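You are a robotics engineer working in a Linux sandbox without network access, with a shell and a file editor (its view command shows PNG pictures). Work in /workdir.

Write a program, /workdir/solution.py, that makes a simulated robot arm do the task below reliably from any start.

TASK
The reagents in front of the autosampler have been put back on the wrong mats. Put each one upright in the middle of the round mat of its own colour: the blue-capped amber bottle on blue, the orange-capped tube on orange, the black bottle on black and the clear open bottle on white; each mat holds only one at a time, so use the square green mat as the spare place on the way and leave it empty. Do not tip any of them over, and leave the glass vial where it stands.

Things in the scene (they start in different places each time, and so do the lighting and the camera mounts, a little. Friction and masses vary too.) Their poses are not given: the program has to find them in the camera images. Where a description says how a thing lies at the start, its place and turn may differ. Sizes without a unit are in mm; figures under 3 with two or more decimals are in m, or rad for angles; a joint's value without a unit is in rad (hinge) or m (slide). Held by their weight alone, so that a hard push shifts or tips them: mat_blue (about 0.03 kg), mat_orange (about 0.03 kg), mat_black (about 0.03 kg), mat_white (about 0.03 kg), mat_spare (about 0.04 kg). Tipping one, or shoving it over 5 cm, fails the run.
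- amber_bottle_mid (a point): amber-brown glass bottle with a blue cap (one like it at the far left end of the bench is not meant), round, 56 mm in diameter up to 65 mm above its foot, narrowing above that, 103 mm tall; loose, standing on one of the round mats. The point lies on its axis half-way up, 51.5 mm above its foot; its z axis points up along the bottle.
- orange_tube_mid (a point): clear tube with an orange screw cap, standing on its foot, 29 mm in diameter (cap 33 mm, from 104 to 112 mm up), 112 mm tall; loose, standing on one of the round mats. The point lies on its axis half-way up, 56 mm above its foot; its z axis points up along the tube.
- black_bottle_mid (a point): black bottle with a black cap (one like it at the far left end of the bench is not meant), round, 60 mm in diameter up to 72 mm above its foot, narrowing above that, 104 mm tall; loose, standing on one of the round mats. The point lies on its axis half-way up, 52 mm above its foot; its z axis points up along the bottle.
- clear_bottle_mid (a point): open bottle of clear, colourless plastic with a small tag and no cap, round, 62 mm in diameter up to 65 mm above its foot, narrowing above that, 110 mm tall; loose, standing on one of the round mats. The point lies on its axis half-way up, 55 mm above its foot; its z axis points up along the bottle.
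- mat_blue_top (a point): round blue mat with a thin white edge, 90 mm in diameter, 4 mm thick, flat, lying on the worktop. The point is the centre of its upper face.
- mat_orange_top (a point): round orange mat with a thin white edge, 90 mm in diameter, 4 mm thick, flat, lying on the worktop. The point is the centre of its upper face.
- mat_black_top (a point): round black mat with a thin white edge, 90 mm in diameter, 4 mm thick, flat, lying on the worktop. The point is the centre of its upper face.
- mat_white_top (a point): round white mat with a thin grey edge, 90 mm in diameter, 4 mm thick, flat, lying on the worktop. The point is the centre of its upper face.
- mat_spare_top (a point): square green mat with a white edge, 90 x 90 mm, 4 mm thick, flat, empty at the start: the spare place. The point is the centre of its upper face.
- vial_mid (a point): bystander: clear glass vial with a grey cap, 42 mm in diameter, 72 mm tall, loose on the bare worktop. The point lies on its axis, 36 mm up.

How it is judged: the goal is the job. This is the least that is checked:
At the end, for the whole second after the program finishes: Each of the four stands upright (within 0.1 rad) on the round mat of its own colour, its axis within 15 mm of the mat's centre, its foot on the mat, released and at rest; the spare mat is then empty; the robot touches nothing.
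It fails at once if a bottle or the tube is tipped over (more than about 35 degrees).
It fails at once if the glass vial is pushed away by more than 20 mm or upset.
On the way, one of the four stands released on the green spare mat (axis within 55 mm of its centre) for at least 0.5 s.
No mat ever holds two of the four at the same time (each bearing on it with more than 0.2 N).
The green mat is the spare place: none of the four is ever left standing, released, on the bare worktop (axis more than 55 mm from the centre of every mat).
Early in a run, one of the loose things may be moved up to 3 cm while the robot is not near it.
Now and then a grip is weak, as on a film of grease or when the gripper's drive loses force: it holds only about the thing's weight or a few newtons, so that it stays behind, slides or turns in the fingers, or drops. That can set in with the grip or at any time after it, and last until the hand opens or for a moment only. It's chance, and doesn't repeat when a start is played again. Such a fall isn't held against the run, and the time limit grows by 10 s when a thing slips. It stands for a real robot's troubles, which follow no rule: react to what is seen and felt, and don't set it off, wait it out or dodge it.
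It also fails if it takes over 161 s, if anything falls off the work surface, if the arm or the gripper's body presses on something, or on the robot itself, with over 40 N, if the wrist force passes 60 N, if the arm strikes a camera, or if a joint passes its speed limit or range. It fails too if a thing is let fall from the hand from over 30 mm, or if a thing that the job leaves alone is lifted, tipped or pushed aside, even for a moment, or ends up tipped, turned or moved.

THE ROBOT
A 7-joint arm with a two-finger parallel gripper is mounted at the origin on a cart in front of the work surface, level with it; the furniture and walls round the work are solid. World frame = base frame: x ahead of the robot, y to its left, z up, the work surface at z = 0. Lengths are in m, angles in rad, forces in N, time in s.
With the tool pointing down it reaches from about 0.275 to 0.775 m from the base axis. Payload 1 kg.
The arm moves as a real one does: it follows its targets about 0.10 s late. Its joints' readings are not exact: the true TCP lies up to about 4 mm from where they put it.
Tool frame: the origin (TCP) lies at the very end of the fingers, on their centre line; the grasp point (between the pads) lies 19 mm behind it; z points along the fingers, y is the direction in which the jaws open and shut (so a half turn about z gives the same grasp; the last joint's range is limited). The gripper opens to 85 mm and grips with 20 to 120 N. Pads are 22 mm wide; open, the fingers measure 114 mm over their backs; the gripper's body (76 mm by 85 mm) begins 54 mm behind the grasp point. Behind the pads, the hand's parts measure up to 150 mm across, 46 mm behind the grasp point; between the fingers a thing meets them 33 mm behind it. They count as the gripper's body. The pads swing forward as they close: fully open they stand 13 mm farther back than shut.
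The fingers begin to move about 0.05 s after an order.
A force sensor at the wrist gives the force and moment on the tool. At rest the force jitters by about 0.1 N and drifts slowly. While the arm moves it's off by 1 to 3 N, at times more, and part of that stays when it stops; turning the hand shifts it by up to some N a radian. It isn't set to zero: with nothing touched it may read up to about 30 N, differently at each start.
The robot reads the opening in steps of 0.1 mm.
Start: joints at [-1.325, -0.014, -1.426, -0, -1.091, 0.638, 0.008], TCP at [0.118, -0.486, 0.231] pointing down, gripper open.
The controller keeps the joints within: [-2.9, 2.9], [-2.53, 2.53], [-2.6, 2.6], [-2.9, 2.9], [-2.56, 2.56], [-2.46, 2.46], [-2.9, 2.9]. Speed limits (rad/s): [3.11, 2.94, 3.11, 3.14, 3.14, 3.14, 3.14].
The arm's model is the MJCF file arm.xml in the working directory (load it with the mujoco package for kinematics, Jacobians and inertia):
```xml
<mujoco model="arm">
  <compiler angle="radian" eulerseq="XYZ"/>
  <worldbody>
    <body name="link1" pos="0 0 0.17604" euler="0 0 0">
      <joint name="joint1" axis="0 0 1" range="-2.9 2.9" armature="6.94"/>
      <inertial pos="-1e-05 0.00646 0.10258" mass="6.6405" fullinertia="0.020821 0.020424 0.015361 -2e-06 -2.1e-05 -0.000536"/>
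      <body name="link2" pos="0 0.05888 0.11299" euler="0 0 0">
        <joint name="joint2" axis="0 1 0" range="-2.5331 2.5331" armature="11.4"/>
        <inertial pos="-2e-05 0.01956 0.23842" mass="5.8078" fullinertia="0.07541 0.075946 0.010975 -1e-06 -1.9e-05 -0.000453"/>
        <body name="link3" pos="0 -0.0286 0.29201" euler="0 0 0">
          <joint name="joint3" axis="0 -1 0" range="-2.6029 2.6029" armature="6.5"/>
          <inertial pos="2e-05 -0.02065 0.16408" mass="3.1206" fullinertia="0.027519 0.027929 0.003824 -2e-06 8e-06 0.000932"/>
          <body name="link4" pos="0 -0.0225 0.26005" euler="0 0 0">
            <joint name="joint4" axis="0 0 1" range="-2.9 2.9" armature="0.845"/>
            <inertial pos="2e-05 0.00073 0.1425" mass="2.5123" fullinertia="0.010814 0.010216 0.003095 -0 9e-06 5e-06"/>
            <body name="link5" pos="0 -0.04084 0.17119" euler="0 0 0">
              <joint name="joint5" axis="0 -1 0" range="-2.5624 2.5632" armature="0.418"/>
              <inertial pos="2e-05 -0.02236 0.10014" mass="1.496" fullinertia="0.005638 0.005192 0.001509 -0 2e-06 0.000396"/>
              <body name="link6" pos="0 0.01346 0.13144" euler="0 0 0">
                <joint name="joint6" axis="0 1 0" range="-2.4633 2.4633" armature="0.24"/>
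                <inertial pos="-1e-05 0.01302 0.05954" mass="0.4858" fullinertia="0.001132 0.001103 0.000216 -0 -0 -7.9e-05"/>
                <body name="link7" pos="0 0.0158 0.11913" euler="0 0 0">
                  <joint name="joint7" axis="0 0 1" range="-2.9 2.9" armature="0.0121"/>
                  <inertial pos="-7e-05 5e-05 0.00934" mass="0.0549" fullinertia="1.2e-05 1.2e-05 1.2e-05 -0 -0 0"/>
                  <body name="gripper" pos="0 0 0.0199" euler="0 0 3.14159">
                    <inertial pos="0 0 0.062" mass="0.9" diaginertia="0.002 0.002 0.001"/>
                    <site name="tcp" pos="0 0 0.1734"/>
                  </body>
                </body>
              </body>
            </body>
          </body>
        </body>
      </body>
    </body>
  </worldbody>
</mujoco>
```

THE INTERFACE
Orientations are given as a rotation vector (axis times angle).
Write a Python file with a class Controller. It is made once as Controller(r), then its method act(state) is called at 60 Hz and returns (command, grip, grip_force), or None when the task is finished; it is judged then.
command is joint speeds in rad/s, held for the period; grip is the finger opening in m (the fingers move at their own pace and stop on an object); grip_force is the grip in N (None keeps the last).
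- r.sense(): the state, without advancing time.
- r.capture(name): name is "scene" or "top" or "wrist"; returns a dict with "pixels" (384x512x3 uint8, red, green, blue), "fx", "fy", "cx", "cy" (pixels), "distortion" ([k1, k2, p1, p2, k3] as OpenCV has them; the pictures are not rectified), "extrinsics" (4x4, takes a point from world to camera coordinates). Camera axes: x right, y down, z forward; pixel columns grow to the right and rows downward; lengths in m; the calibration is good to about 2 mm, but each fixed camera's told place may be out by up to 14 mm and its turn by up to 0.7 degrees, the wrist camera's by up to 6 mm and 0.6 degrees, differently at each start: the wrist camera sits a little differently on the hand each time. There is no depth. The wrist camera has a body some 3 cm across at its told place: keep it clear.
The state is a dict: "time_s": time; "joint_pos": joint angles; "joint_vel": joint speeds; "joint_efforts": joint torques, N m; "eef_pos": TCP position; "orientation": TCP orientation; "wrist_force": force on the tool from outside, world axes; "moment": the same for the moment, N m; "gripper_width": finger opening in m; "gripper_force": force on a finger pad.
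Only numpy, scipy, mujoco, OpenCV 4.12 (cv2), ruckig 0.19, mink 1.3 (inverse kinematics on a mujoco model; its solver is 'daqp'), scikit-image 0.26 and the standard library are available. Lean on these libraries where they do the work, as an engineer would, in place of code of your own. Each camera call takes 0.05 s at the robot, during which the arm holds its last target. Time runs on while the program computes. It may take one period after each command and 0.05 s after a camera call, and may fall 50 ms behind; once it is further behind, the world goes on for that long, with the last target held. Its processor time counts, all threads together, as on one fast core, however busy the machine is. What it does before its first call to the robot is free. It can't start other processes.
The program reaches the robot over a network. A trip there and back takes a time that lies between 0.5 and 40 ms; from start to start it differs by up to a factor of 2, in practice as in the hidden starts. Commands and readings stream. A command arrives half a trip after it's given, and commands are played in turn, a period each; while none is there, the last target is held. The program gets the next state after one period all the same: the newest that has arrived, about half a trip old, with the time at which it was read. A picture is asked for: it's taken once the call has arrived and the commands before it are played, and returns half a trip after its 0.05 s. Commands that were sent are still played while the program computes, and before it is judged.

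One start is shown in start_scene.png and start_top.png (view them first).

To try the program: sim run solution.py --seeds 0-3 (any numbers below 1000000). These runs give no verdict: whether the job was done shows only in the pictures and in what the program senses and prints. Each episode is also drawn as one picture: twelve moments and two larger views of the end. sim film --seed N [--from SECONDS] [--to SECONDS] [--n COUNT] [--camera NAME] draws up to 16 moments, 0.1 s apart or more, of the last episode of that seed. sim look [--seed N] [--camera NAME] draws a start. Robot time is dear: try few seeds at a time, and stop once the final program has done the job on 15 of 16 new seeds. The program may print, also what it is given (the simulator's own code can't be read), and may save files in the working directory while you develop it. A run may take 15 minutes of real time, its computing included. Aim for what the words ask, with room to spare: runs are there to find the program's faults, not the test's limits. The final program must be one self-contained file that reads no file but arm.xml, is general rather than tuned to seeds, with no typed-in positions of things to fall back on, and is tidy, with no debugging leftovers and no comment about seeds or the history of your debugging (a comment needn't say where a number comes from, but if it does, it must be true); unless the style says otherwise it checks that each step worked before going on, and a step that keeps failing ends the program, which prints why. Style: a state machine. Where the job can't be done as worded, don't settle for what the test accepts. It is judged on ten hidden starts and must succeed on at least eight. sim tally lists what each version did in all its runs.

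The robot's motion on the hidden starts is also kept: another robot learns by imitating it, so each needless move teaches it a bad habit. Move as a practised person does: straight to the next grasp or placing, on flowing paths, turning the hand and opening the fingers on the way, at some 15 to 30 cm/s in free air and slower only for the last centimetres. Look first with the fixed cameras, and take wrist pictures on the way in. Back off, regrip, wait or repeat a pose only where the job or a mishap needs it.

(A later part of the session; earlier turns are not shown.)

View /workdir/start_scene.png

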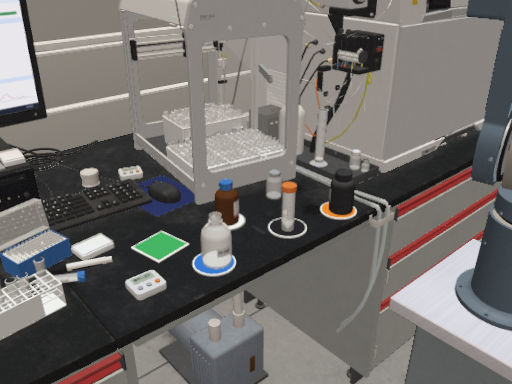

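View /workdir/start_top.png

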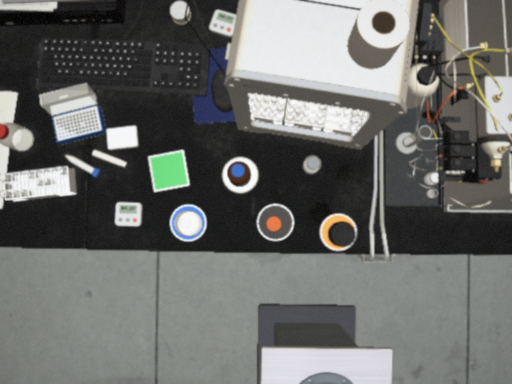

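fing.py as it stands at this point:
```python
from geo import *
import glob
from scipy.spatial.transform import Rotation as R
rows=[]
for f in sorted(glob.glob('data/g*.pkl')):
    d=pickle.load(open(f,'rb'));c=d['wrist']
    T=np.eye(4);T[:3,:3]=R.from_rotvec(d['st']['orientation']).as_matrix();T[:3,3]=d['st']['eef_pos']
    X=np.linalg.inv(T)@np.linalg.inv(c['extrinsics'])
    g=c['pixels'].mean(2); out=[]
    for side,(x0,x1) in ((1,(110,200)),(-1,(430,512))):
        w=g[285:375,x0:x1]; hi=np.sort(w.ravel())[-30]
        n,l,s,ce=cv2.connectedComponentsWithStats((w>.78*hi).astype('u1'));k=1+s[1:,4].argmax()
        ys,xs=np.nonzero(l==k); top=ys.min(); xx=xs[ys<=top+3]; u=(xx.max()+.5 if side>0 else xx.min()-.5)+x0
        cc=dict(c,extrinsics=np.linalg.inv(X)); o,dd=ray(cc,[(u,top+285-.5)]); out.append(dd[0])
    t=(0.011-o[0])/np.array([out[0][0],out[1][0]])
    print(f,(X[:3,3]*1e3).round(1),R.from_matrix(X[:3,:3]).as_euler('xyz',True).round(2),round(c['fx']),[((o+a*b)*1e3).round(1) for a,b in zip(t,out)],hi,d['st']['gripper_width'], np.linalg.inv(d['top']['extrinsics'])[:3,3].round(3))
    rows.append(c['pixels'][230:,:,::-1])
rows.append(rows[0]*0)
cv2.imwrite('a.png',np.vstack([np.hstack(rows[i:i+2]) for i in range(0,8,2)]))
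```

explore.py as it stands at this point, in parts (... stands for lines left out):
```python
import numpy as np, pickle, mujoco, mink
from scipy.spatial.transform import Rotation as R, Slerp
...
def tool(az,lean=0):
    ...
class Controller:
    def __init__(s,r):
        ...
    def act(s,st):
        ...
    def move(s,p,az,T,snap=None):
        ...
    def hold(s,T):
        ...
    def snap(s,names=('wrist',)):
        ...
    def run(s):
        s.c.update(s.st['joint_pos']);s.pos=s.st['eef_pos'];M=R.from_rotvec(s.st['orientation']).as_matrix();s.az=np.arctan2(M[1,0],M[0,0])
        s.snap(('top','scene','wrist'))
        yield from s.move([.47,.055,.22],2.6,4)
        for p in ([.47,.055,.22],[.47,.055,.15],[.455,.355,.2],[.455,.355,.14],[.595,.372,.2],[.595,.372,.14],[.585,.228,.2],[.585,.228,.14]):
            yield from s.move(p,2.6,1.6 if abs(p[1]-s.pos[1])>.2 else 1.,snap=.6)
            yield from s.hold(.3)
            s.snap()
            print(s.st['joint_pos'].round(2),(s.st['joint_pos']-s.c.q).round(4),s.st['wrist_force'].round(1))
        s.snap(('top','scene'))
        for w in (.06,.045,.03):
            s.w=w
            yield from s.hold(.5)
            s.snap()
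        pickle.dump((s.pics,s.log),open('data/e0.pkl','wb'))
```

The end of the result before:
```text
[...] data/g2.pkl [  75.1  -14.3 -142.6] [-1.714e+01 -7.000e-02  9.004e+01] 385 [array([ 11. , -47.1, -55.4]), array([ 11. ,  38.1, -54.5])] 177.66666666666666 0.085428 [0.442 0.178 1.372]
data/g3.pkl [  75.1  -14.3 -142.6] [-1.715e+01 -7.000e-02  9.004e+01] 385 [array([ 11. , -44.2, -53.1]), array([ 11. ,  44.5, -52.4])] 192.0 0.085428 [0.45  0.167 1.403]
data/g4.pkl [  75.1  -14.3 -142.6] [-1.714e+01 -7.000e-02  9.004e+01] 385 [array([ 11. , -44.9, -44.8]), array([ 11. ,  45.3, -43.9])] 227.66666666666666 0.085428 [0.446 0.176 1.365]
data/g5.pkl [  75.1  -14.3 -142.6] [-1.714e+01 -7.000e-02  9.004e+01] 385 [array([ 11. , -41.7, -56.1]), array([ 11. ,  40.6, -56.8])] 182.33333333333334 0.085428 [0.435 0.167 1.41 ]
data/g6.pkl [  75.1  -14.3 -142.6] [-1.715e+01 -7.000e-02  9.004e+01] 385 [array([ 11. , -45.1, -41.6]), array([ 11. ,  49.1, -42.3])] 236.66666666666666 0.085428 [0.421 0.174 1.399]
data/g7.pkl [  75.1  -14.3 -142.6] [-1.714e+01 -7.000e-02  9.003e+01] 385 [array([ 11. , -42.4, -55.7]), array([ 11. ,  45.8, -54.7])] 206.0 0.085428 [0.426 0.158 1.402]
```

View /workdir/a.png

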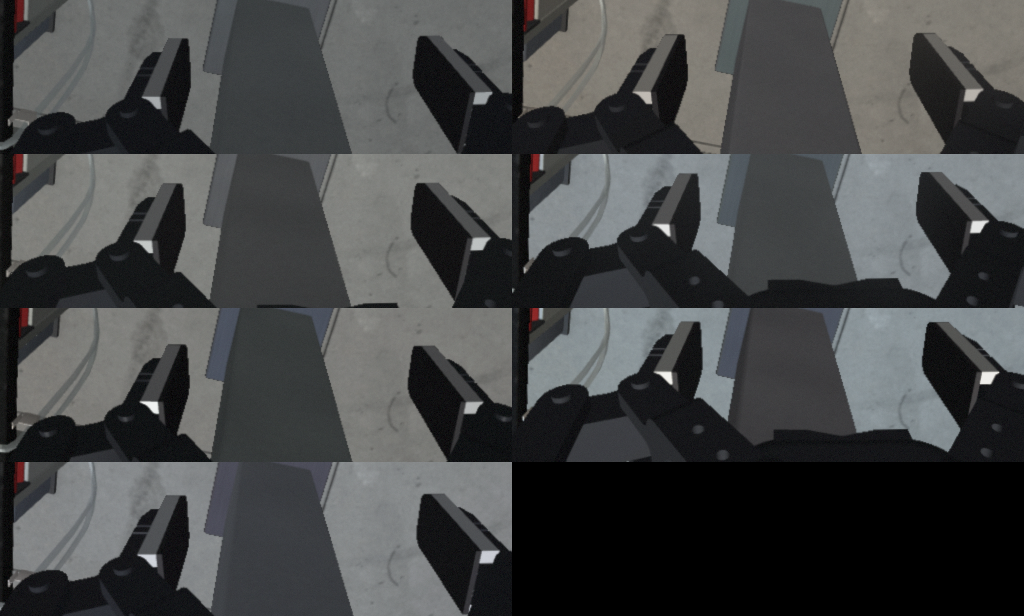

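```bash
cd /workdir; cat > p_head.py <<'E'
"""Sort four reagents onto the mats of their own colours, by way of the spare mat.

The top camera gives the layout. Wrist pictures taken on the way in give the exact places; all
are found by matching outline-and-colour models in the picture mapped onto the plane of the mats.
Controller is a state machine: each state is a generator of commands that returns the next state.
"""
import enum
import itertools
from dataclasses import dataclass, field

import cv2
import mink
import mujoco
import numpy as np
import ruckig
from scipy.optimize import least_squares, linear_sum_assignment
from scipy.spatial import ConvexHull
from scipy.spatial.transform import Rotation

cv2.setNumThreads(1)

E
cat > p_vis.py <<'E'
# ---------------------------------------------------------------- the things

MAT_TOP = 0.004
MAT_RADIUS = 0.045
MAT_BORDER = 0.004
MAT_COLOURS = {"blue": "blue", "orange": "orange", "black": "dark", "white": "pale"}


@dataclass(frozen=True)
class Shape:
    """A round, upright thing."""
    profile: tuple           # (height above the foot, radius), from the foot up
    rims: tuple              # the profile points that show as circles
    top_colour: str
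    body_colour: str
    home: str = ""           # the mat it belongs on
    depth: float = 0.0       # how far the pads reach down over its top
    speed: float = 0.25      # how fast it is carried

    @property
    def height(self):
        return self.profile[-1][0]

    @property
    def radius(self):
        return max(r for _, r in self.profile)

    @property
    def neck(self):
        """Diameter at the top, where it is gripped."""
        return 2 * self.profile[-1][1]


def millimetres(*points):
    return tuple((z / 1000, r / 1000) for z, r in points)


SHAPES = {
    "amber bottle": Shape(millimetres((1, 28), (65, 28), (78, 22), (88, 14), (103, 14)),
                          (0, 1, 3, 4), "blue", "brown", "blue", 0.016),
    "tube": Shape(millimetres((0, 14.5), (103, 14.5), (104, 16.5), (112, 16.5)),
                  (0, 2, 3), "orange", "pale", "orange", 0.022, 0.18),
    "black bottle": Shape(millimetres((1, 30), (72, 30), (83, 25), (90, 21), (104, 21)),
                          (0, 1, 3, 4), "dark", "dark", "black", 0.016),
    "clear bottle": Shape(millimetres((1, 31), (65, 31), (80, 25), (94, 12), (110, 12)),
                          (0, 1, 3, 4), "pale", "pale", "white", 0.016),
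}
VIAL = Shape(millimetres((0, 21), (52, 21), (62, 13), (72, 13)), (0, 1, 3), "pale", "pale")


@dataclass(eq=False)
class Item:
    """A mat (no shape) or an upright thing, and where it is believed to be."""
    name: str
    xy: np.ndarray
    shape: Shape = None
    foot: float = MAT_TOP    # height of a thing's foot
    turn: float = None       # the square mat's turn about the vertical
    close_seen: bool = False


# ---------------------------------------------------------------- vision

HEEL_CORNERS = np.array([[0.011, -0.0444, -0.0505], [0.011, 0.0444, -0.0505]])  # tool frame, open


def unit(angle):
    return np.stack([np.cos(angle), np.sin(angle)], -1)


def circle(count):
    return unit(np.linspace(0, 2 * np.pi, count, endpoint=False))


def ramp(value, low, high):
    return np.clip((value - low) / (high - low), 0, 1)


def intrinsics(shot):
    matrix = np.array([[shot["fx"], 0, shot["cx"]], [0, shot["fy"], shot["cy"]], [0, 0, 1]])
    return matrix, np.asarray(shot["distortion"], float)


def project(shot, points):
    """Pixels of points given in the camera frame."""
    return cv2.projectPoints(points, np.zeros(3), np.zeros(3), *intrinsics(shot))[0][:, 0]


def transform(matrix, points):
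    return points @ matrix[:3, :3].T + matrix[:3, 3]


def pad_setback(width):
    """How much farther back the pads stand at this opening than when shut."""
    return 0.013 * (width / 0.085) ** 2


class WristMount:
    """Where the wrist camera really sits, from the bright heels of the two open pads."""

    def __init__(self, shot, tool_to_world):
        told = shot["extrinsics"] @ tool_to_world
        corners = transform(told, HEEL_CORNERS)
        seen = np.array([self.heel_corner(shot, pixel) for pixel in project(shot, corners)])

        def correction(x):
            matrix = np.eye(4)
            matrix[:3, :3] = Rotation.from_rotvec(x[3:]).as_matrix()
            matrix[:3, 3] = x[:3]
            return matrix

        def misfit(x):
            pixels = project(shot, transform(correction(x), corners)) - seen
            return np.r_[pixels.ravel() / 0.7, x[:3] / 0.004, x[3:] / 0.005]

        fit = least_squares(misfit, np.zeros(6), x_scale=0.005)
        self.trusted = fit.cost < 12
        self.correction = correction(fit.x if self.trusted else np.zeros(6))
        self.tool_to_camera = self.correction @ told

    @staticmethod
    def heel_corner(shot, guess):
        """Upper inner corner of the bright patch near the guessed pixel."""
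        left, top = np.round(guess).astype(int) - 42
        window = shot["pixels"][top:top + 92, left:left + 84].mean(2)
        bright = window > 0.78 * np.sort(window, axis=None)[-30]
        _, labels, stats, _ = cv2.connectedComponentsWithStats(bright.astype(np.uint8))
        rows, columns = np.nonzero(labels == 1 + stats[1:, cv2.CC_STAT_AREA].argmax())
        edge = columns[rows <= rows.min() + 3]
        column = edge.max() + 0.5 if guess[0] < shot["cx"] else edge.min() - 0.5
        return left + column, top + rows.min() - 0.5

    def view(self, shot, width, centre):
        """The wrist picture as a View round centre, with the fingers left out."""
        visible = np.full(shot["pixels"].shape[:2], 255, np.uint8)
        tip = -pad_setback(width)
        pad = ((-0.012, 0.012), (width / 2 - 0.001, width / 2 + 0.015), (tip - 0.04, tip + 0.001))
        links = ((-0.019, 0.019), (width / 2 - 0.002, 0.075), (-0.085, tip - 0.043))
        for box, side in itertools.product((pad, links), (-1, 1)):
            corners = np.array(list(itertools.product(*box))) * (1, side, 1)
            pixels = project(shot, transform(self.tool_to_camera, corners)).astype(np.int32)
            cv2.fillConvexPoly(visible, cv2.convexHull(pixels), 0)
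        return View(shot, self.correction @ shot["extrinsics"], centre, 0.25, 0.00125, visible)


@dataclass
class Pattern:
    """What an item looks like on the plane of the mats.

    A point's third coordinate is its gain: how far it moves when the item moves by one.
    """
    edges: np.ndarray
    normals: np.ndarray
    patches: list = field(default_factory=list)     # (colour, points)


@dataclass
class Match:
    xy: np.ndarray
    outline: float           # 0 to 1: how much of the visible outline was there
    colour: float            # 0 to 1: how well the colours agreed

    @property
    def score(self):
        return self.outline + 0.5 * self.colour


def with_gain(points, gain=1.0):
    return np.column_stack([points, np.broadcast_to(gain, len(points))])


def outside(points, discs, slack=0.0):
    """Which points lie outside all discs, given as rows of (x, y, gain, radius)."""
    distance = np.linalg.norm(points[:, None, :2] - discs[None, :, :2], axis=2)
    return (distance > discs[:, 3] + slack).all(1)


class View:
    """A picture mapped onto the plane of the mats, where every level circle stays a circle."""

    def __init__(self, shot, extrinsics, centre, reach, step, visible=None):
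        self.eye = np.linalg.inv(extrinsics)[:3, 3]
        self.origin, self.step = np.asarray(centre) - reach, step
        size = int(2 * reach / step)
        plane = np.array([[step, 0, self.origin[0]], [0, step, self.origin[1]],
                          [0, 0, MAT_TOP], [0, 0, 1]])
        matrix, distortion = intrinsics(shot)
        maps = cv2.initUndistortRectifyMap(matrix, distortion, np.linalg.inv(extrinsics[:3] @ plane),
                                           np.eye(3), (size, size), cv2.CV_16SC2)
        if visible is None:
            visible = np.full(shot["pixels"].shape[:2], 255, np.uint8)
        visible = cv2.erode(cv2.remap(visible, *maps, cv2.INTER_LINEAR), np.ones((5, 5), np.uint8))
        self.visible = (visible == 255).astype(np.float32)
        self.image = cv2.remap(shot["pixels"], *maps, cv2.INTER_LINEAR)
        self.edges = self.edge_field()
        self.colours = self.colour_fields()

    def edge_field(self):
        """Edge directions as doubled-angle vectors, of length one on the crest of a clear edge."""
        tone = cv2.LUT(self.image, np.sqrt(np.arange(256, dtype=np.float32)))
        tone = cv2.GaussianBlur(tone, (3, 3), 0.7)
        gx, gy = (cv2.Sobel(tone, -1, *order, scale=0.125) for order in ((1, 0), (0, 1)))
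        mean = np.full((1, 3), 1 / 3)
        xx, yy, xy = (cv2.transform(product, mean) for product in (gx * gx, gy * gy, gx * gy))
        weight = self.visible / (cv2.dilate(xx + yy, np.ones((3, 3), np.uint8)) + 0.02)
        return cv2.merge([(xx - yy) * weight, 2 * xy * weight])

    def colour_fields(self):
        """How far each pixel is of each colour, from 0 to 1."""
        red, green, blue = (channel.astype(np.float32) for channel in cv2.split(self.image))
        level = np.maximum(np.maximum(red, green), blue)
        soft = level + 20
        warm = ramp((red - blue) / soft, 0.25, 0.42)
        grey = self.visible * ramp((level - np.minimum(np.minimum(red, green), blue)) / soft, 0.35, 0.22)
        return {"blue": ramp((blue - red) / soft, 0.25, 0.42) * ramp(level, 60, 100),
                "green": ramp((green - np.maximum(red, blue)) / soft, 0.12, 0.25),
                "orange": warm * ramp(level, 120, 170),
                "brown": warm * ramp(level, 170, 120),
                "dark": grey * ramp(level, 125, 85),
                "pale": grey * ramp(level, 75, 115)}

    def sample(self, image, points, shifts=np.zeros((1, 2))):
        """The image at the points (columns), for each shift of the item (rows)."""
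        base = ((points[:, :2] - self.origin) / self.step).astype(np.float32)
        gain = (points[:, 2] / self.step).astype(np.float32)
        shifts = shifts.astype(np.float32)
        return cv2.remap(image, base[:, 0] + shifts[:, :1] * gain, base[:, 1] + shifts[:, 1:] * gain,
                         cv2.INTER_LINEAR)

    def discs(self, thing, xy, levels):
        """A thing's cross-sections at these heights as seen on the plane: (x, y, gain, radius)."""
        gain = (self.eye[2] - MAT_TOP) / (self.eye[2] - thing.foot - levels)
        centres = self.eye[:2] + gain[:, None] * (xy - self.eye[:2])
        return np.column_stack([centres, gain, gain * np.interp(levels, *zip(*thing.shape.profile))])

    def silhouette(self, thing):
        return self.discs(thing, thing.xy, np.linspace(0, thing.shape.height, 16))

    def thing_pattern(self, thing, xy):
        shape = thing.shape
        levels = np.linspace(0, shape.height, 29)
        stack = self.discs(thing, xy, levels)
        edges, normals = [], []
        for index in shape.rims:
            level = shape.profile[index][0]
            rim = self.discs(thing, xy, np.array([level]))[0]
            around = circle(40 if level == shape.height else 28)
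            points = with_gain(rim[:2] + rim[3] * around, rim[2])
            keep = outside(points, stack[levels > level], -0.0003)
            edges.append(points[keep])
            normals.append(around[keep])
        # The flanks are the common tangents of successive cross-sections.
        lower, upper = stack[:-1:2], stack[1::2]
        lean = xy - self.eye[:2]
        cosine = (lower[:, 3] - upper[:, 3]) / (np.linalg.norm(upper[:, :2] - lower[:, :2], axis=1) + 1e-9)
        lower, cosine = lower[abs(cosine) < 1], cosine[abs(cosine) < 1]
        for side in (-1, 1):
            out = unit(np.arctan2(lean[1], lean[0]) + side * np.arccos(cosine))
            points = with_gain(lower[:, :2] + lower[:, 3:] * out, lower[:, 2])
            keep = outside(points, stack, -0.0003)
            edges.append(points[keep])
            normals.append(out[keep])
        top, body = stack[-1], stack[16]
        cap = with_gain(top[:2] + 0.7 * top[3] * circle(12), top[2])
        shoulder = with_gain(body[:2] + 0.8 * body[3] * circle(16), body[2])
        shoulder = shoulder[outside(shoulder, stack[-4:])]
        return Pattern(np.vstack(edges), np.vstack(normals),
                       [(shape.top_colour, cap), (shape.body_colour, shoulder)])

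    @staticmethod
    def mat_pattern(mat, xy):
        if mat.turn is None:
            normals = rim = circle(48)
        else:
            normals = np.repeat(unit(mat.turn + np.arange(4) * np.pi / 2), 12, axis=0)
            along = np.tile(np.linspace(-0.85, 0.85, 12), 4)[:, None]
            rim = normals + along * normals[:, ::-1] * (-1, 1)
        inner = MAT_RADIUS - MAT_BORDER
        patches = [("pale", with_gain(xy + (inner + 0.0015) * rim[::2])),
                   ("dark", with_gain(xy + (MAT_RADIUS + 0.007) * rim[::2]))]
        return Pattern(with_gain(np.vstack([xy + MAT_RADIUS * rim, xy + inner * rim])),
                       np.vstack([normals, normals]), patches)

    def pattern(self, item, xy, blockers=()):
        """The part of an item's pattern that is in view, and its share of the whole."""
        whole = (self.thing_pattern if item.shape else self.mat_pattern)(item, xy)
        range_ = np.linalg.norm(xy - self.eye[:2])
        hiding = [self.silhouette(thing) for thing in blockers if thing is not item and
                  (not item.shape or np.linalg.norm(thing.xy - self.eye[:2]) < range_)]
        hiding = np.vstack(hiding + [np.empty((0, 4))])

        def in_view(points):
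            if not len(points):
                return np.zeros(0, bool)
            return (self.sample(self.visible, points)[0] > 0.5) & outside(points, hiding, 0.002)

        keep = in_view(whole.edges)
        patches = [(colour, points[in_view(points)]) for colour, points in whole.patches]
        return Pattern(whole.edges[keep], whole.normals[keep],
                       [patch for patch in patches if len(patch[1])]), keep.mean()

    def scores(self, pattern, shifts):
        nx, ny = pattern.normals.T
        doubled = np.column_stack([nx * nx - ny * ny, 2 * nx * ny]).astype(np.float32).ravel()
        outline = self.sample(self.edges, pattern.edges, shifts).reshape(len(shifts), -1) @ doubled
        colour = sum((self.sample(self.colours[name], points, shifts).mean(1)
                      for name, points in pattern.patches), np.zeros(len(shifts)))
        return outline / len(nx), colour / max(len(pattern.patches), 1)

    def find(self, item, reach, blockers=(), least_share=0.35):
        """The best match within reach of where the item is believed to be; None if out of view."""
        xy = item.xy
        for span, spacing in ((reach, 1.4 * self.step), (2 * self.step, self.step / 3)):
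            pattern, share = self.pattern(item, xy, blockers)
            if share < least_share:
                return None
            shifts = disc_grid(span, spacing)
            outline, colour = self.scores(pattern, shifts)
            best = np.argmax(outline + 0.5 * colour)
            xy = xy + shifts[best]
        return Match(xy, float(outline[best]), float(colour[best]))

    def peaks(self, item, places, count, apart):
        """The best matches of an item among many places, kept apart from one another."""
        pattern, _ = self.pattern(item, item.xy)
        parts = [self.scores(pattern, chunk - item.xy) for chunk in np.array_split(places, 8)]
        score = np.concatenate([outline + 0.5 * colour for outline, colour in parts])
        found = []
        for _ in range(count):
            found.append(places[score.argmax()])
            score[np.linalg.norm(places - found[-1], axis=1) < apart] = -np.inf
        return found


def disc_grid(radius, spacing):
    axis = spacing * np.arange(-int(radius / spacing), int(radius / spacing) + 1)
    grid = np.stack(np.meshgrid(axis, axis), -1).reshape(-1, 2)
    return grid[np.linalg.norm(grid, axis=1) <= radius]


class Abort(Exception):
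    """The job cannot go on."""


def find_spare_mat(view):
    contours, _ = cv2.findContours((view.colours["green"] > 0.5).astype(np.uint8),
                                   cv2.RETR_EXTERNAL, cv2.CHAIN_APPROX_SIMPLE)
    blob = max(contours, key=cv2.contourArea, default=None)
    if blob is None or cv2.contourArea(blob) * view.step ** 2 < 0.003:
        raise Abort("the green mat is not to be seen")
    centre, _, degrees = cv2.minAreaRect(blob)
    return Item("spare", view.origin + view.step * np.array(centre), turn=np.radians(degrees))


def find_layout(shot):
    """Mats, reagents (both by name) and the vial, from a picture of the top camera."""
    view = View(shot, shot["extrinsics"], (0.55, 0.15), 0.5, 0.002)
    spare = find_spare_mat(view)
    places = spare.xy + disc_grid(0.55, 0.003)
    range_ = np.linalg.norm(places, axis=1)
    places = places[(range_ > 0.275) & (range_ < 0.775)]

    rounds = [Item("", xy) for xy in view.peaks(Item("", spare.xy), places, 4, 2 * MAT_RADIUS)]
    for mat in rounds:
        match = view.find(mat, 0.006)
        if match is None or match.score < 0.5:
            raise Abort("not all four round mats are to be seen")
        mat.xy = match.xy

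    matches = [[view.find(Item(name, mat.xy, shape), 0.035, least_share=0.05) for mat in rounds]
               for name, shape in SHAPES.items()]
    _, owners = linear_sum_assignment([[m.outline + 2 * m.colour for m in row] for row in matches], True)
    things = {name: Item(name, row[owner].xy, shape)
              for (name, shape), row, owner in zip(SHAPES.items(), matches, owners)}

    hidden = np.vstack([view.silhouette(thing) for thing in things.values()])
    shares = []
    for mat in rounds:
        face = with_gain(mat.xy + disc_grid(MAT_RADIUS - 0.007, 0.002))
        face = face[outside(face, hidden, 0.002)]
        shares.append([view.sample(view.colours[colour], face).sum() / max(len(face), 1)
                       for colour in MAT_COLOURS.values()])
    for mat, index in zip(rounds, linear_sum_assignment(shares, True)[1]):
        mat.name = list(MAT_COLOURS)[index]
    mats = {mat.name: mat for mat in rounds + [spare]}

    gaps = np.min([np.linalg.norm(places - mat.xy, axis=1) for mat in mats.values()], axis=0)
    places = places[(gaps > MAT_RADIUS + 0.015) & (gaps < 0.25)]
    vial = Item("vial", spare.xy, VIAL, foot=0.0)
    candidates = [view.find(Item("vial", xy, VIAL, foot=0.0), 0.01, least_share=0.0)
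                  for xy in view.peaks(vial, places, 5, 0.03)]
    vial.xy = max(candidates, key=lambda match: match.score).xy
    return mats, things, vial


E
cat > tv.py <<'E'
import pickle,glob,time
exec(open('p_head.py').read()+open('p_vis.py').read())
def draw(view,items,k=2,blockers=()):
    im=cv2.resize(view.image[...,::-1],None,fx=k,fy=k,interpolation=cv2.INTER_CUBIC).copy()
    for it in items:
        p,_=view.pattern(it,it.xy,blockers)
        for q in p.edges: cv2.circle(im,tuple((((q[:2]-view.origin)/view.step+.5)*k).astype(int)),1,(0,0,255) if it.shape else (255,0,255),-1 )
        cv2.putText(im,it.name[:5],tuple((((it.xy+(.05,0.02 if it.shape else -.01)-view.origin)/view.step)*k).astype(int)),0,.5,(0,255,255) if it.shape else (255,255,0))
    return im
def toolT(st):
    T=np.eye(4);T[:3,:3]=Rotation.from_rotvec(st['orientation']).as_matrix();T[:3,3]=st['eef_pos'];return T
if __name__=='__main__':
    ims=[]
    for f in sorted(glob.glob('data/g*.pkl')):
        d=pickle.load(open(f,'rb'));t=time.process_time()
        m,th,v=find_layout(d['top']);t=time.process_time()-t
        w=WristMount(d['wrist'],toolT(d['st']))
        view=View(d['top'],d['top']['extrinsics'],(.55,.15),.35,.002)
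        its=[*m.values(),*th.values(),v]
        print(f,round(t,2),w.trusted,(w.correction[:3,3]*1e3).round(1),[(i.name[:5],round((x:=view.find(i,.004)).outline,2),round(x.colour,2)) for i in its])
        ims.append(draw(view,its,2.5)[:,200:700])
    ims.append(ims[0]*0)
    cv2.imwrite('a.png',np.vstack([np.hstack(ims[:4]),np.hstack(ims[4:8])]))
E
python tv.py
```

View /workdir/a.png

```text
data/g0.pkl 0.66 True [ 1.9  3.8 -0.4] [('white', 0.66, 1.0), ('black', 0.53, 0.99), ('blue', 0.47, 0.99), ('orang', 0.47, 0.84), ('spare', 0.55, 1.0), ('amber', 0.6, 0.87), ('tube', 0.68, 1.0), ('black', 0.48, 1.0), ('clear', 0.36, 1.0), ('vial', 0.66, 1.0)]
data/g2.pkl 0.61 True [-4.1  2.9  0.2] [('white', 0.67, 1.0), ('blue', 0.57, 1.0), ('black', 0.49, 0.93), ('orang', 0.45, 0.85), ('spare', 0.54, 1.0), ('amber', 0.55, 0.87), ('tube', 0.78, 1.0), ('black', 0.41, 0.98), ('clear', 0.37, 1.0), ('vial', 0.62, 1.0)]
data/g3.pkl 0.72 True [ 0.1  0.8 -1.9] [('blue', 0.52, 1.0), ('black', 0.52, 1.0), ('white', 0.53, 0.93), ('orang', 0.48, 0.84), ('spare', 0.52, 1.0), ('amber', 0.7, 0.87), ('tube', 0.56, 0.97), ('black', 0.52, 1.0), ('clear', 0.32, 1.0), ('vial', 0.7, 1.0)]
data/g4.pkl 0.54 True [-0.2 -2.1  4.2] [('white', 0.6, 0.96), ('black', 0.52, 1.0), ('orang', 0.53, 0.99), ('blue', 0.53, 1.0), ('spare', 0.53, 0.99), ('amber', 0.58, 0.87), ('tube', 0.54, 1.0), ('black', 0.3, 0.77), ('clear', 0.37, 1.0), ('vial', 0.58, 1.0)]
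data/g5.pkl 0.75 True [0.6 4.4 2.2] [('white', 0.6, 0.99), ('blue', 0.51, 0.99), ('black', 0.51, 0.96), ('orang', 0.51, 0.93), ('spare', 0.56, 1.0), ('amber', 0.64, 0.86), ('tube', 0.57, 1.0), ('black', 0.46, 1.0), ('clear', 0.36, 1.0), ('vial', 0.62, 1.0)]
data/g6.pkl 0.64 True [ 1.2 -4.3  1.4] [('white', 0.57, 1.0), ('black', 0.52, 1.0), ('orang', 0.52, 0.99), ('blue', 0.52, 0.98), ('spare', 0.54, 0.99), ('amber', 0.66, 0.91), ('tube', 0.58, 0.96), ('black', 0.45, 1.0), ('clear', 0.37, 1.0), ('vial', 0.59, 1.0)]
data/g7.pkl 0.64 True [ 1.6  1.7 -3.7] [('white', 0.63, 1.0), ('black', 0.55, 1.0), ('orang', 0.52, 0.95), ('blue', 0.49, 0.98), ('spare', 0.55, 1.0), ('amber', 0.61, 0.82), ('tube', 0.75, 1.0), ('black', 0.44, 1.0), ('clear', 0.35, 1.0), ('vial', 0.57, 1.0)]
```

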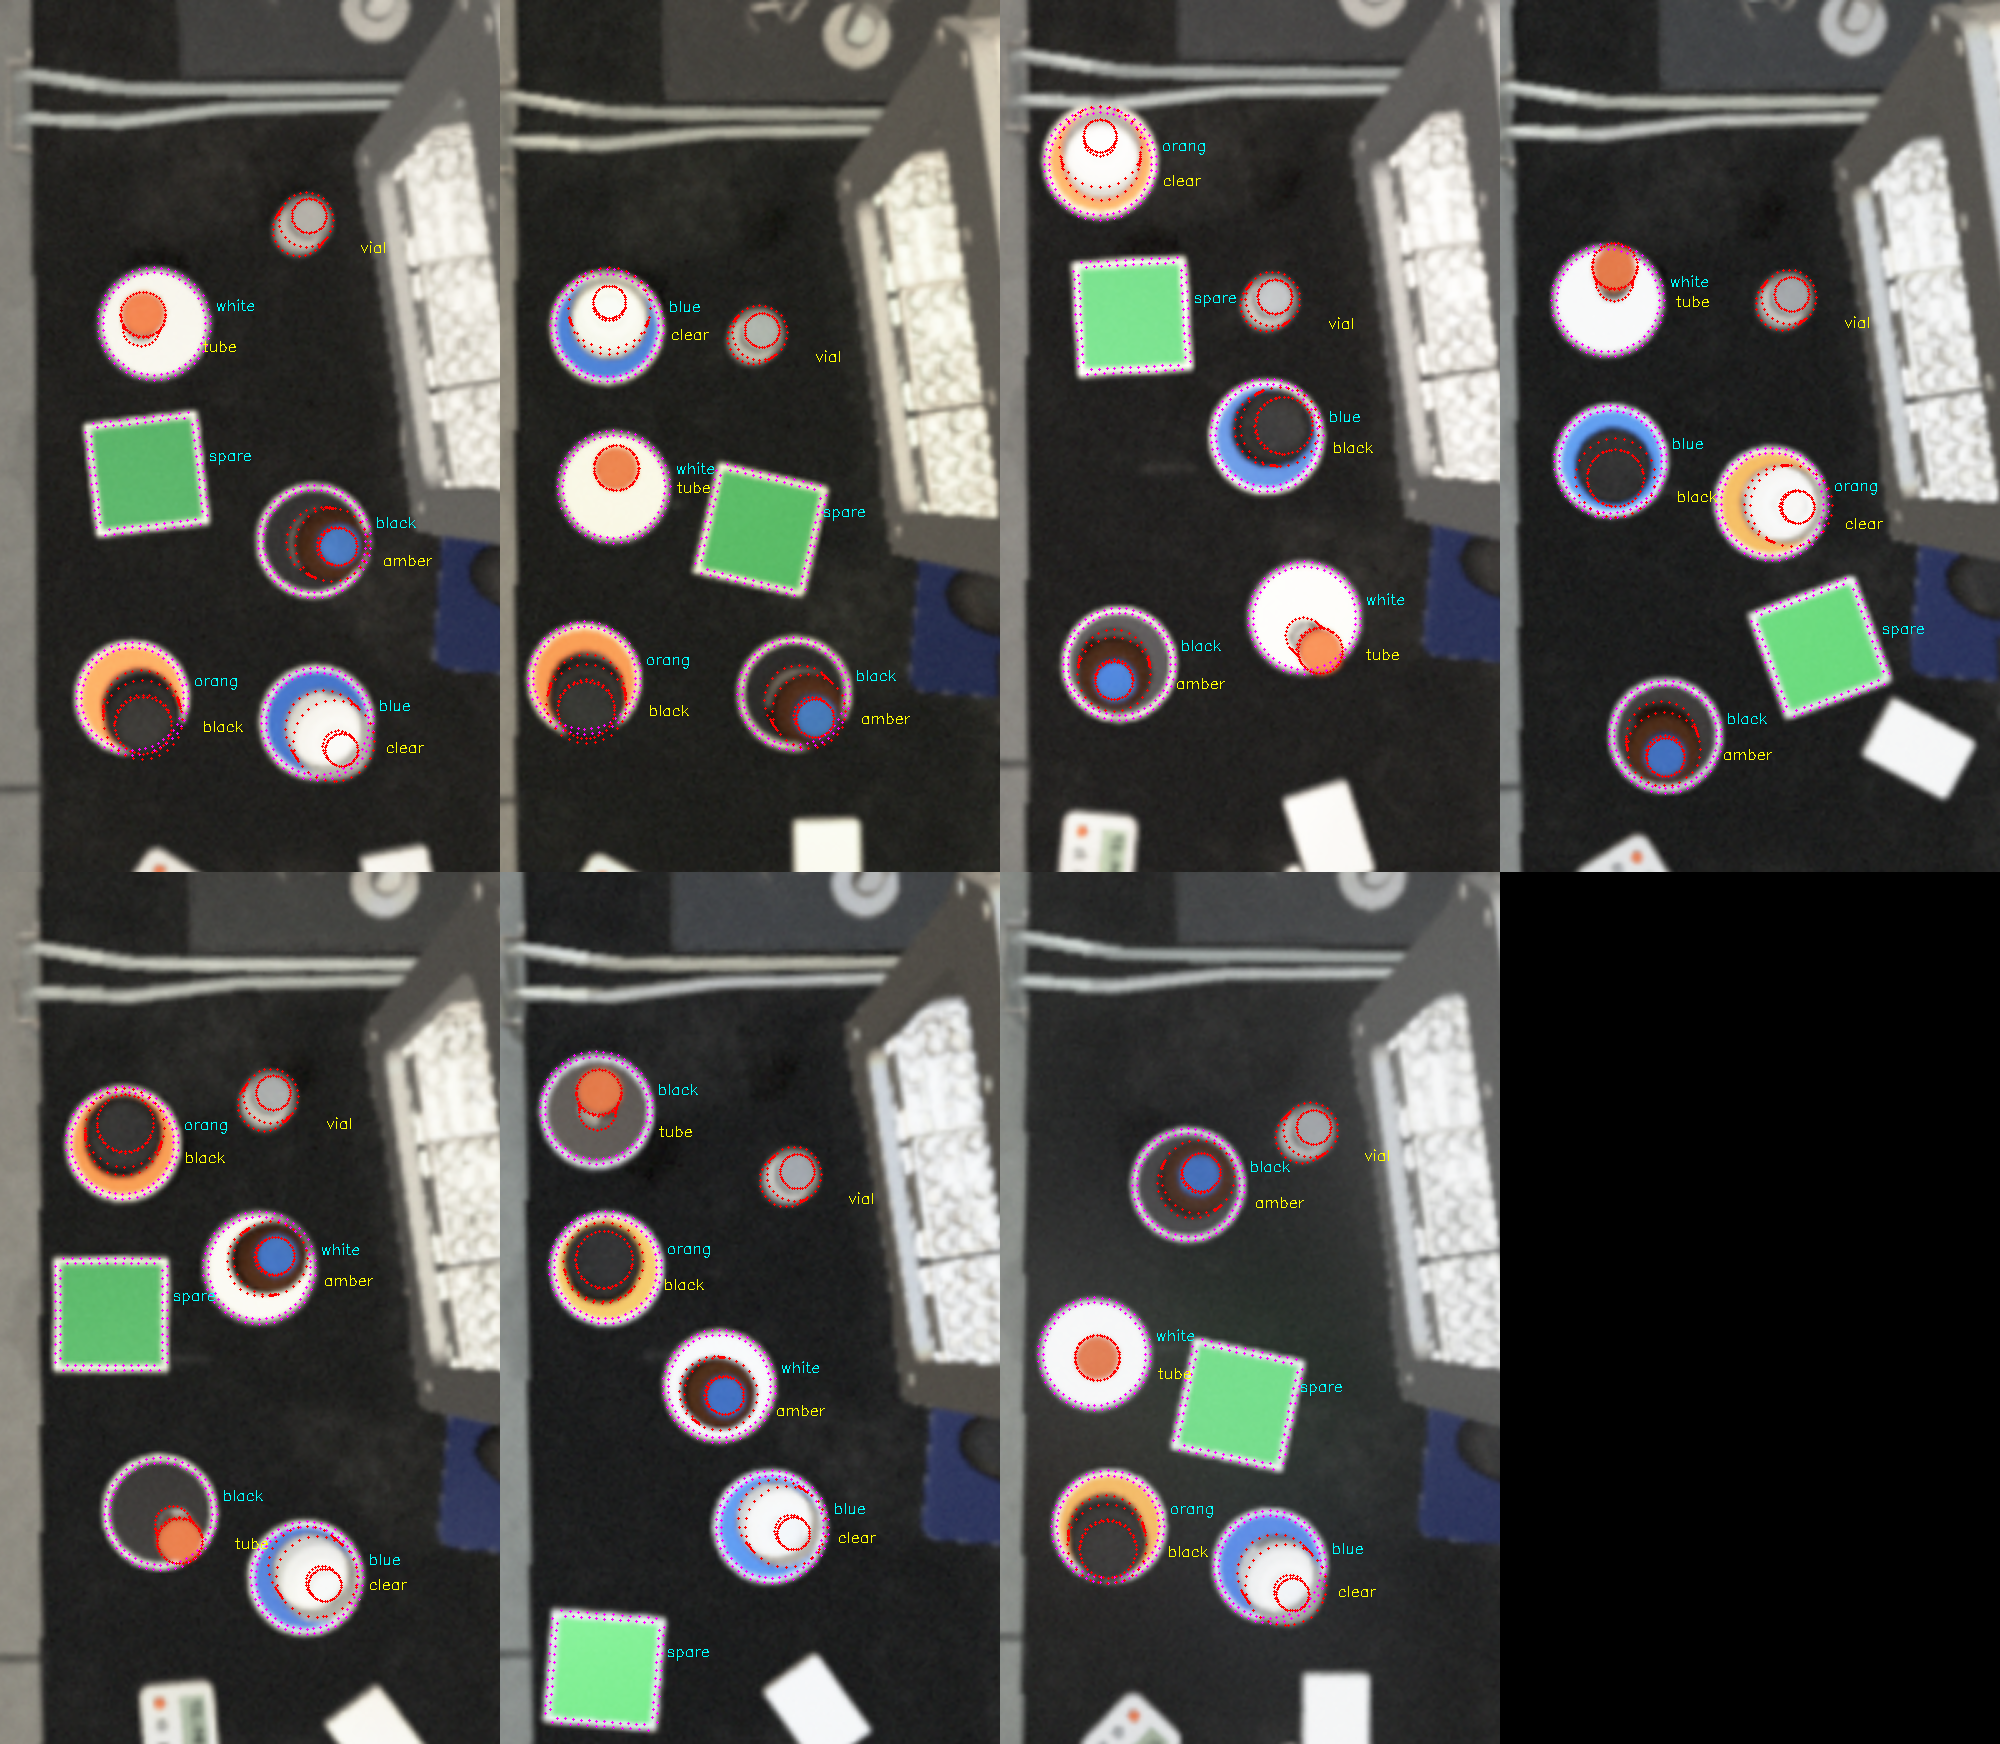

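```bash
cd /workdir; cat > tw.py <<'E'
from tv import *
import dataclasses
from scipy.optimize import minimize
P,L=pickle.load(open('data/e0.pkl','rb'))
m,th,v=find_layout(P[0]); W=[p for p in P if p['name']=='wrist']
w=WristMount(W[0],toolT(W[0]['before']))
its=[*th.values(),v,*m.values()]
print([(i.name,(i.xy*1e3).round()) for i in its])
views=[];ims=[];obs={i:[] for i in its}
for p in W[1:17]:
    t=time.process_time()
    view=w.view(p,p['before']['gripper_width'],p['before']['eef_pos'][:2]);t1=time.process_time()-t;s=''
    shown=[]
    for i in its:
        x=view.find(i,.04,its[:5])
        if x:
            s+=' %s%s %.1f %.1f (%.2f %.2f)'%(i.name[:3],'' if i.shape else 'M',*x.xy*1e3,x.outline,x.colour); shown.append(dataclasses.replace(i,xy=x.xy))
            if x.outline>.3 and x.colour>.7: i.xy=x.xy; obs[i].append((view,x.xy))
    print('%.3f %.3f'%(t1,time.process_time()-t),s)
    ims.append(draw(view,shown,1.5))
cv2.imwrite('a.png',np.vstack([np.hstack(ims[i:i+6:2]) for i in (0,6,10)]))
import sys
if len(sys.argv)>1:
  for i in its[:5]:
    prof=np.array(i.shape.profile)
    def f(prof):
        it=dataclasses.replace(i,shape=dataclasses.replace(i.shape,profile=tuple(map(tuple,prof))))
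        return np.mean([(r.outline if (r:=vw.find(dataclasses.replace(it,xy=xy),.003)) else 0) for vw,xy in obs[i]])
    best=f(prof);print(i.name,best,len(obs[i]))
    for rep in range(2):
      for k,j in [(len(prof)-1,1),(len(prof)-2,1),(len(prof)-2,0),(0,1),(0,0),(1,0),(2,0),(2,1)]:
        base=prof.copy()
        for d in np.arange(-3,3.1,.5)*(.001 if j else .002):
            q=base.copy();q[k,j]+=d
            if np.any(np.diff(q[:,0])<=0) or q[0,0]<0: continue
            s=f(q)
            if s>best+1e-3: best,prof=s,q
    print(best,(prof*1e3).round(1).tolist())
E
python tw.py fit
```

View /workdir/a.png

```text
[('amber bottle', array([616., 233.])), ('tube', array([472.,  61.])), ('black bottle', array([472., 366.])), ('clear bottle', array([618., 382.])), ('vial', array([599., -18.])), ('white', array([482.,  58.])), ('black', array([611., 232.])), ('blue', array([613., 378.])), ('orange', array([465., 357.])), ('spare', array([476., 178.]))]
0.031 0.095  tub 467.0 60.2 (0.49 0.99) via 595.9 -15.9 (0.52 1.00) whiM 478.1 56.7 (0.61 1.00) blaM 602.0 231.1 (0.76 1.00) spaM 470.2 175.4 (0.74 1.00)
0.030 0.095  tub 467.0 60.2 (0.48 1.00) via 595.9 -15.9 (0.52 1.00) whiM 478.1 56.7 (0.60 1.00) blaM 602.0 231.1 (0.76 1.00) spaM 470.2 175.4 (0.74 1.00)
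0.047 0.110  tub 467.0 60.6 (0.49 0.97) via 595.9 -15.9 (0.50 1.00) whiM 478.1 56.7 (0.59 1.00) blaM 601.6 231.1 (0.74 1.00) spaM 469.8 175.4 (0.73 1.00)
0.026 0.040  tub 466.6 60.6 (0.53 0.98) via 596.7 -16.3 (0.66 0.97) whiM 478.1 57.1 (0.65 1.00) spaM 469.8 175.9 (0.74 1.00)
0.013 0.031  amb 606.2 233.6 (0.48 0.96) bla 463.2 361.4 (0.45 1.00) whiM 478.5 57.9 (0.78 1.00) blaM 602.9 232.9 (0.78 1.00) bluM 602.6 377.2 (0.78 1.00) oraM 456.3 355.2 (0.82 1.00) spaM 470.7 177.6 (0.77 1.00)
0.012 0.030  amb 611.0 232.8 (0.48 1.00) bla 464.1 360.6 (0.46 1.00) cle 612.7 382.5 (0.69 1.00) blaM 603.3 233.3 (0.79 1.00) bluM 603.4 378.1 (0.81 1.00) oraM 456.7 356.1 (0.83 1.00) spaM 471.1 177.6 (0.76 1.00)
0.012 0.027  bla 464.1 361.0 (0.45 1.00) blaM 603.3 233.3 (0.76 0.99) bluM 603.0 378.5 (0.80 1.00) oraM 456.7 356.1 (0.83 1.00) spaM 471.1 177.6 (0.75 0.98)
0.012 0.027  bla 464.1 361.4 (0.43 1.00) blaM 603.3 233.7 (0.64 0.95) bluM 603.0 378.5 (0.80 1.00) oraM 456.3 356.5 (0.85 1.00) spaM 471.1 178.0 (0.75 1.00)
0.012 0.030  bla 463.2 361.0 (0.49 1.00) cle 607.5 382.5 (0.46 0.99) blaM 603.3 233.3 (0.78 1.00) bluM 603.4 378.1 (0.83 1.00) oraM 456.7 356.1 (0.85 1.00) spaM 471.1 177.6 (0.78 1.00)
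0.012 0.030  amb 608.4 233.2 (0.56 1.00) bla 462.8 360.6 (0.47 1.00) cle 608.8 381.6 (0.42 1.00) blaM 603.3 232.9 (0.81 0.97) bluM 603.4 377.7 (0.85 1.00) oraM 456.7 355.7 (0.85 1.00) spaM 470.7 177.6 (0.75 0.99)
0.012 0.029  bla 463.2 363.2 (0.48 1.00) cle 607.6 382.0 (0.43 1.00) blaM 603.3 233.3 (0.81 1.00) bluM 603.4 378.1 (0.86 1.00) oraM 456.7 356.1 (0.80 0.97) spaM 470.7 178.0 (0.73 1.00)
0.013 0.029  bla 463.2 363.2 (0.51 0.97) cle 607.2 382.5 (0.44 0.99) blaM 602.9 233.3 (0.81 1.00) bluM 603.4 378.1 (0.86 1.00) oraM 456.3 356.1 (0.81 1.00) spaM 470.7 178.4 (0.70 1.00)
0.013 0.029  amb 608.0 234.9 (0.41 1.00) cle 607.2 382.0 (0.46 1.00) blaM 602.9 232.9 (0.81 1.00) bluM 603.4 377.7 (0.83 1.00) spaM 471.1 177.6 (0.80 0.99)
0.012 0.030  amb 607.6 233.2 (0.49 1.00) cle 609.4 383.8 (0.61 1.00) whiM 478.9 57.5 (0.80 1.00) blaM 602.9 232.4 (0.84 1.00) bluM 603.0 376.7 (0.83 1.00) spaM 471.1 177.2 (0.83 0.99)
0.012 0.030  amb 607.6 234.0 (0.45 1.00) cle 609.8 384.2 (0.60 1.00) whiM 478.9 57.9 (0.81 1.00) blaM 602.9 232.9 (0.84 1.00) bluM 603.0 376.7 (0.83 1.00) spaM 471.1 177.2 (0.81 1.00)
0.013 0.030  amb 607.2 233.6 (0.45 1.00) whiM 478.9 58.4 (0.83 1.00) blaM 602.9 232.9 (0.85 1.00) bluM 602.6 377.2 (0.82 1.00) spaM 470.7 177.6 (0.83 1.00)
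amber bottle 0.473329165152141 7
0.6815957256725856 [[2.0, 27.5], [61.0, 28.0], [83.0, 23.5], [87.0, 15.5], [103.0, 15.0]]
tube 0.4973039999604225 4
0.5665497183799744 [[0.0, 13.0], [102.0, 14.5], [103.0, 16.5], [112.0, 16.0]]
black bottle 0.46532290428876877 8
0.5959696173667908 [[1.0, 28.0], [62.0, 30.0], [83.0, 28.5], [89.0, 20.5], [104.0, 19.5]]
clear bottle 0.5122745968401432 8
0.5492791570723057 [[2.0, 31.0], [64.0, 31.0], [77.0, 25.0], [94.0, 12.0], [110.0, 10.0]]
vial 0.5562948435544968 4
0.7262520790100098 [[2.0, 19.0], [52.0, 21.0], [62.0, 10.0], [72.0, 14.5]]
```

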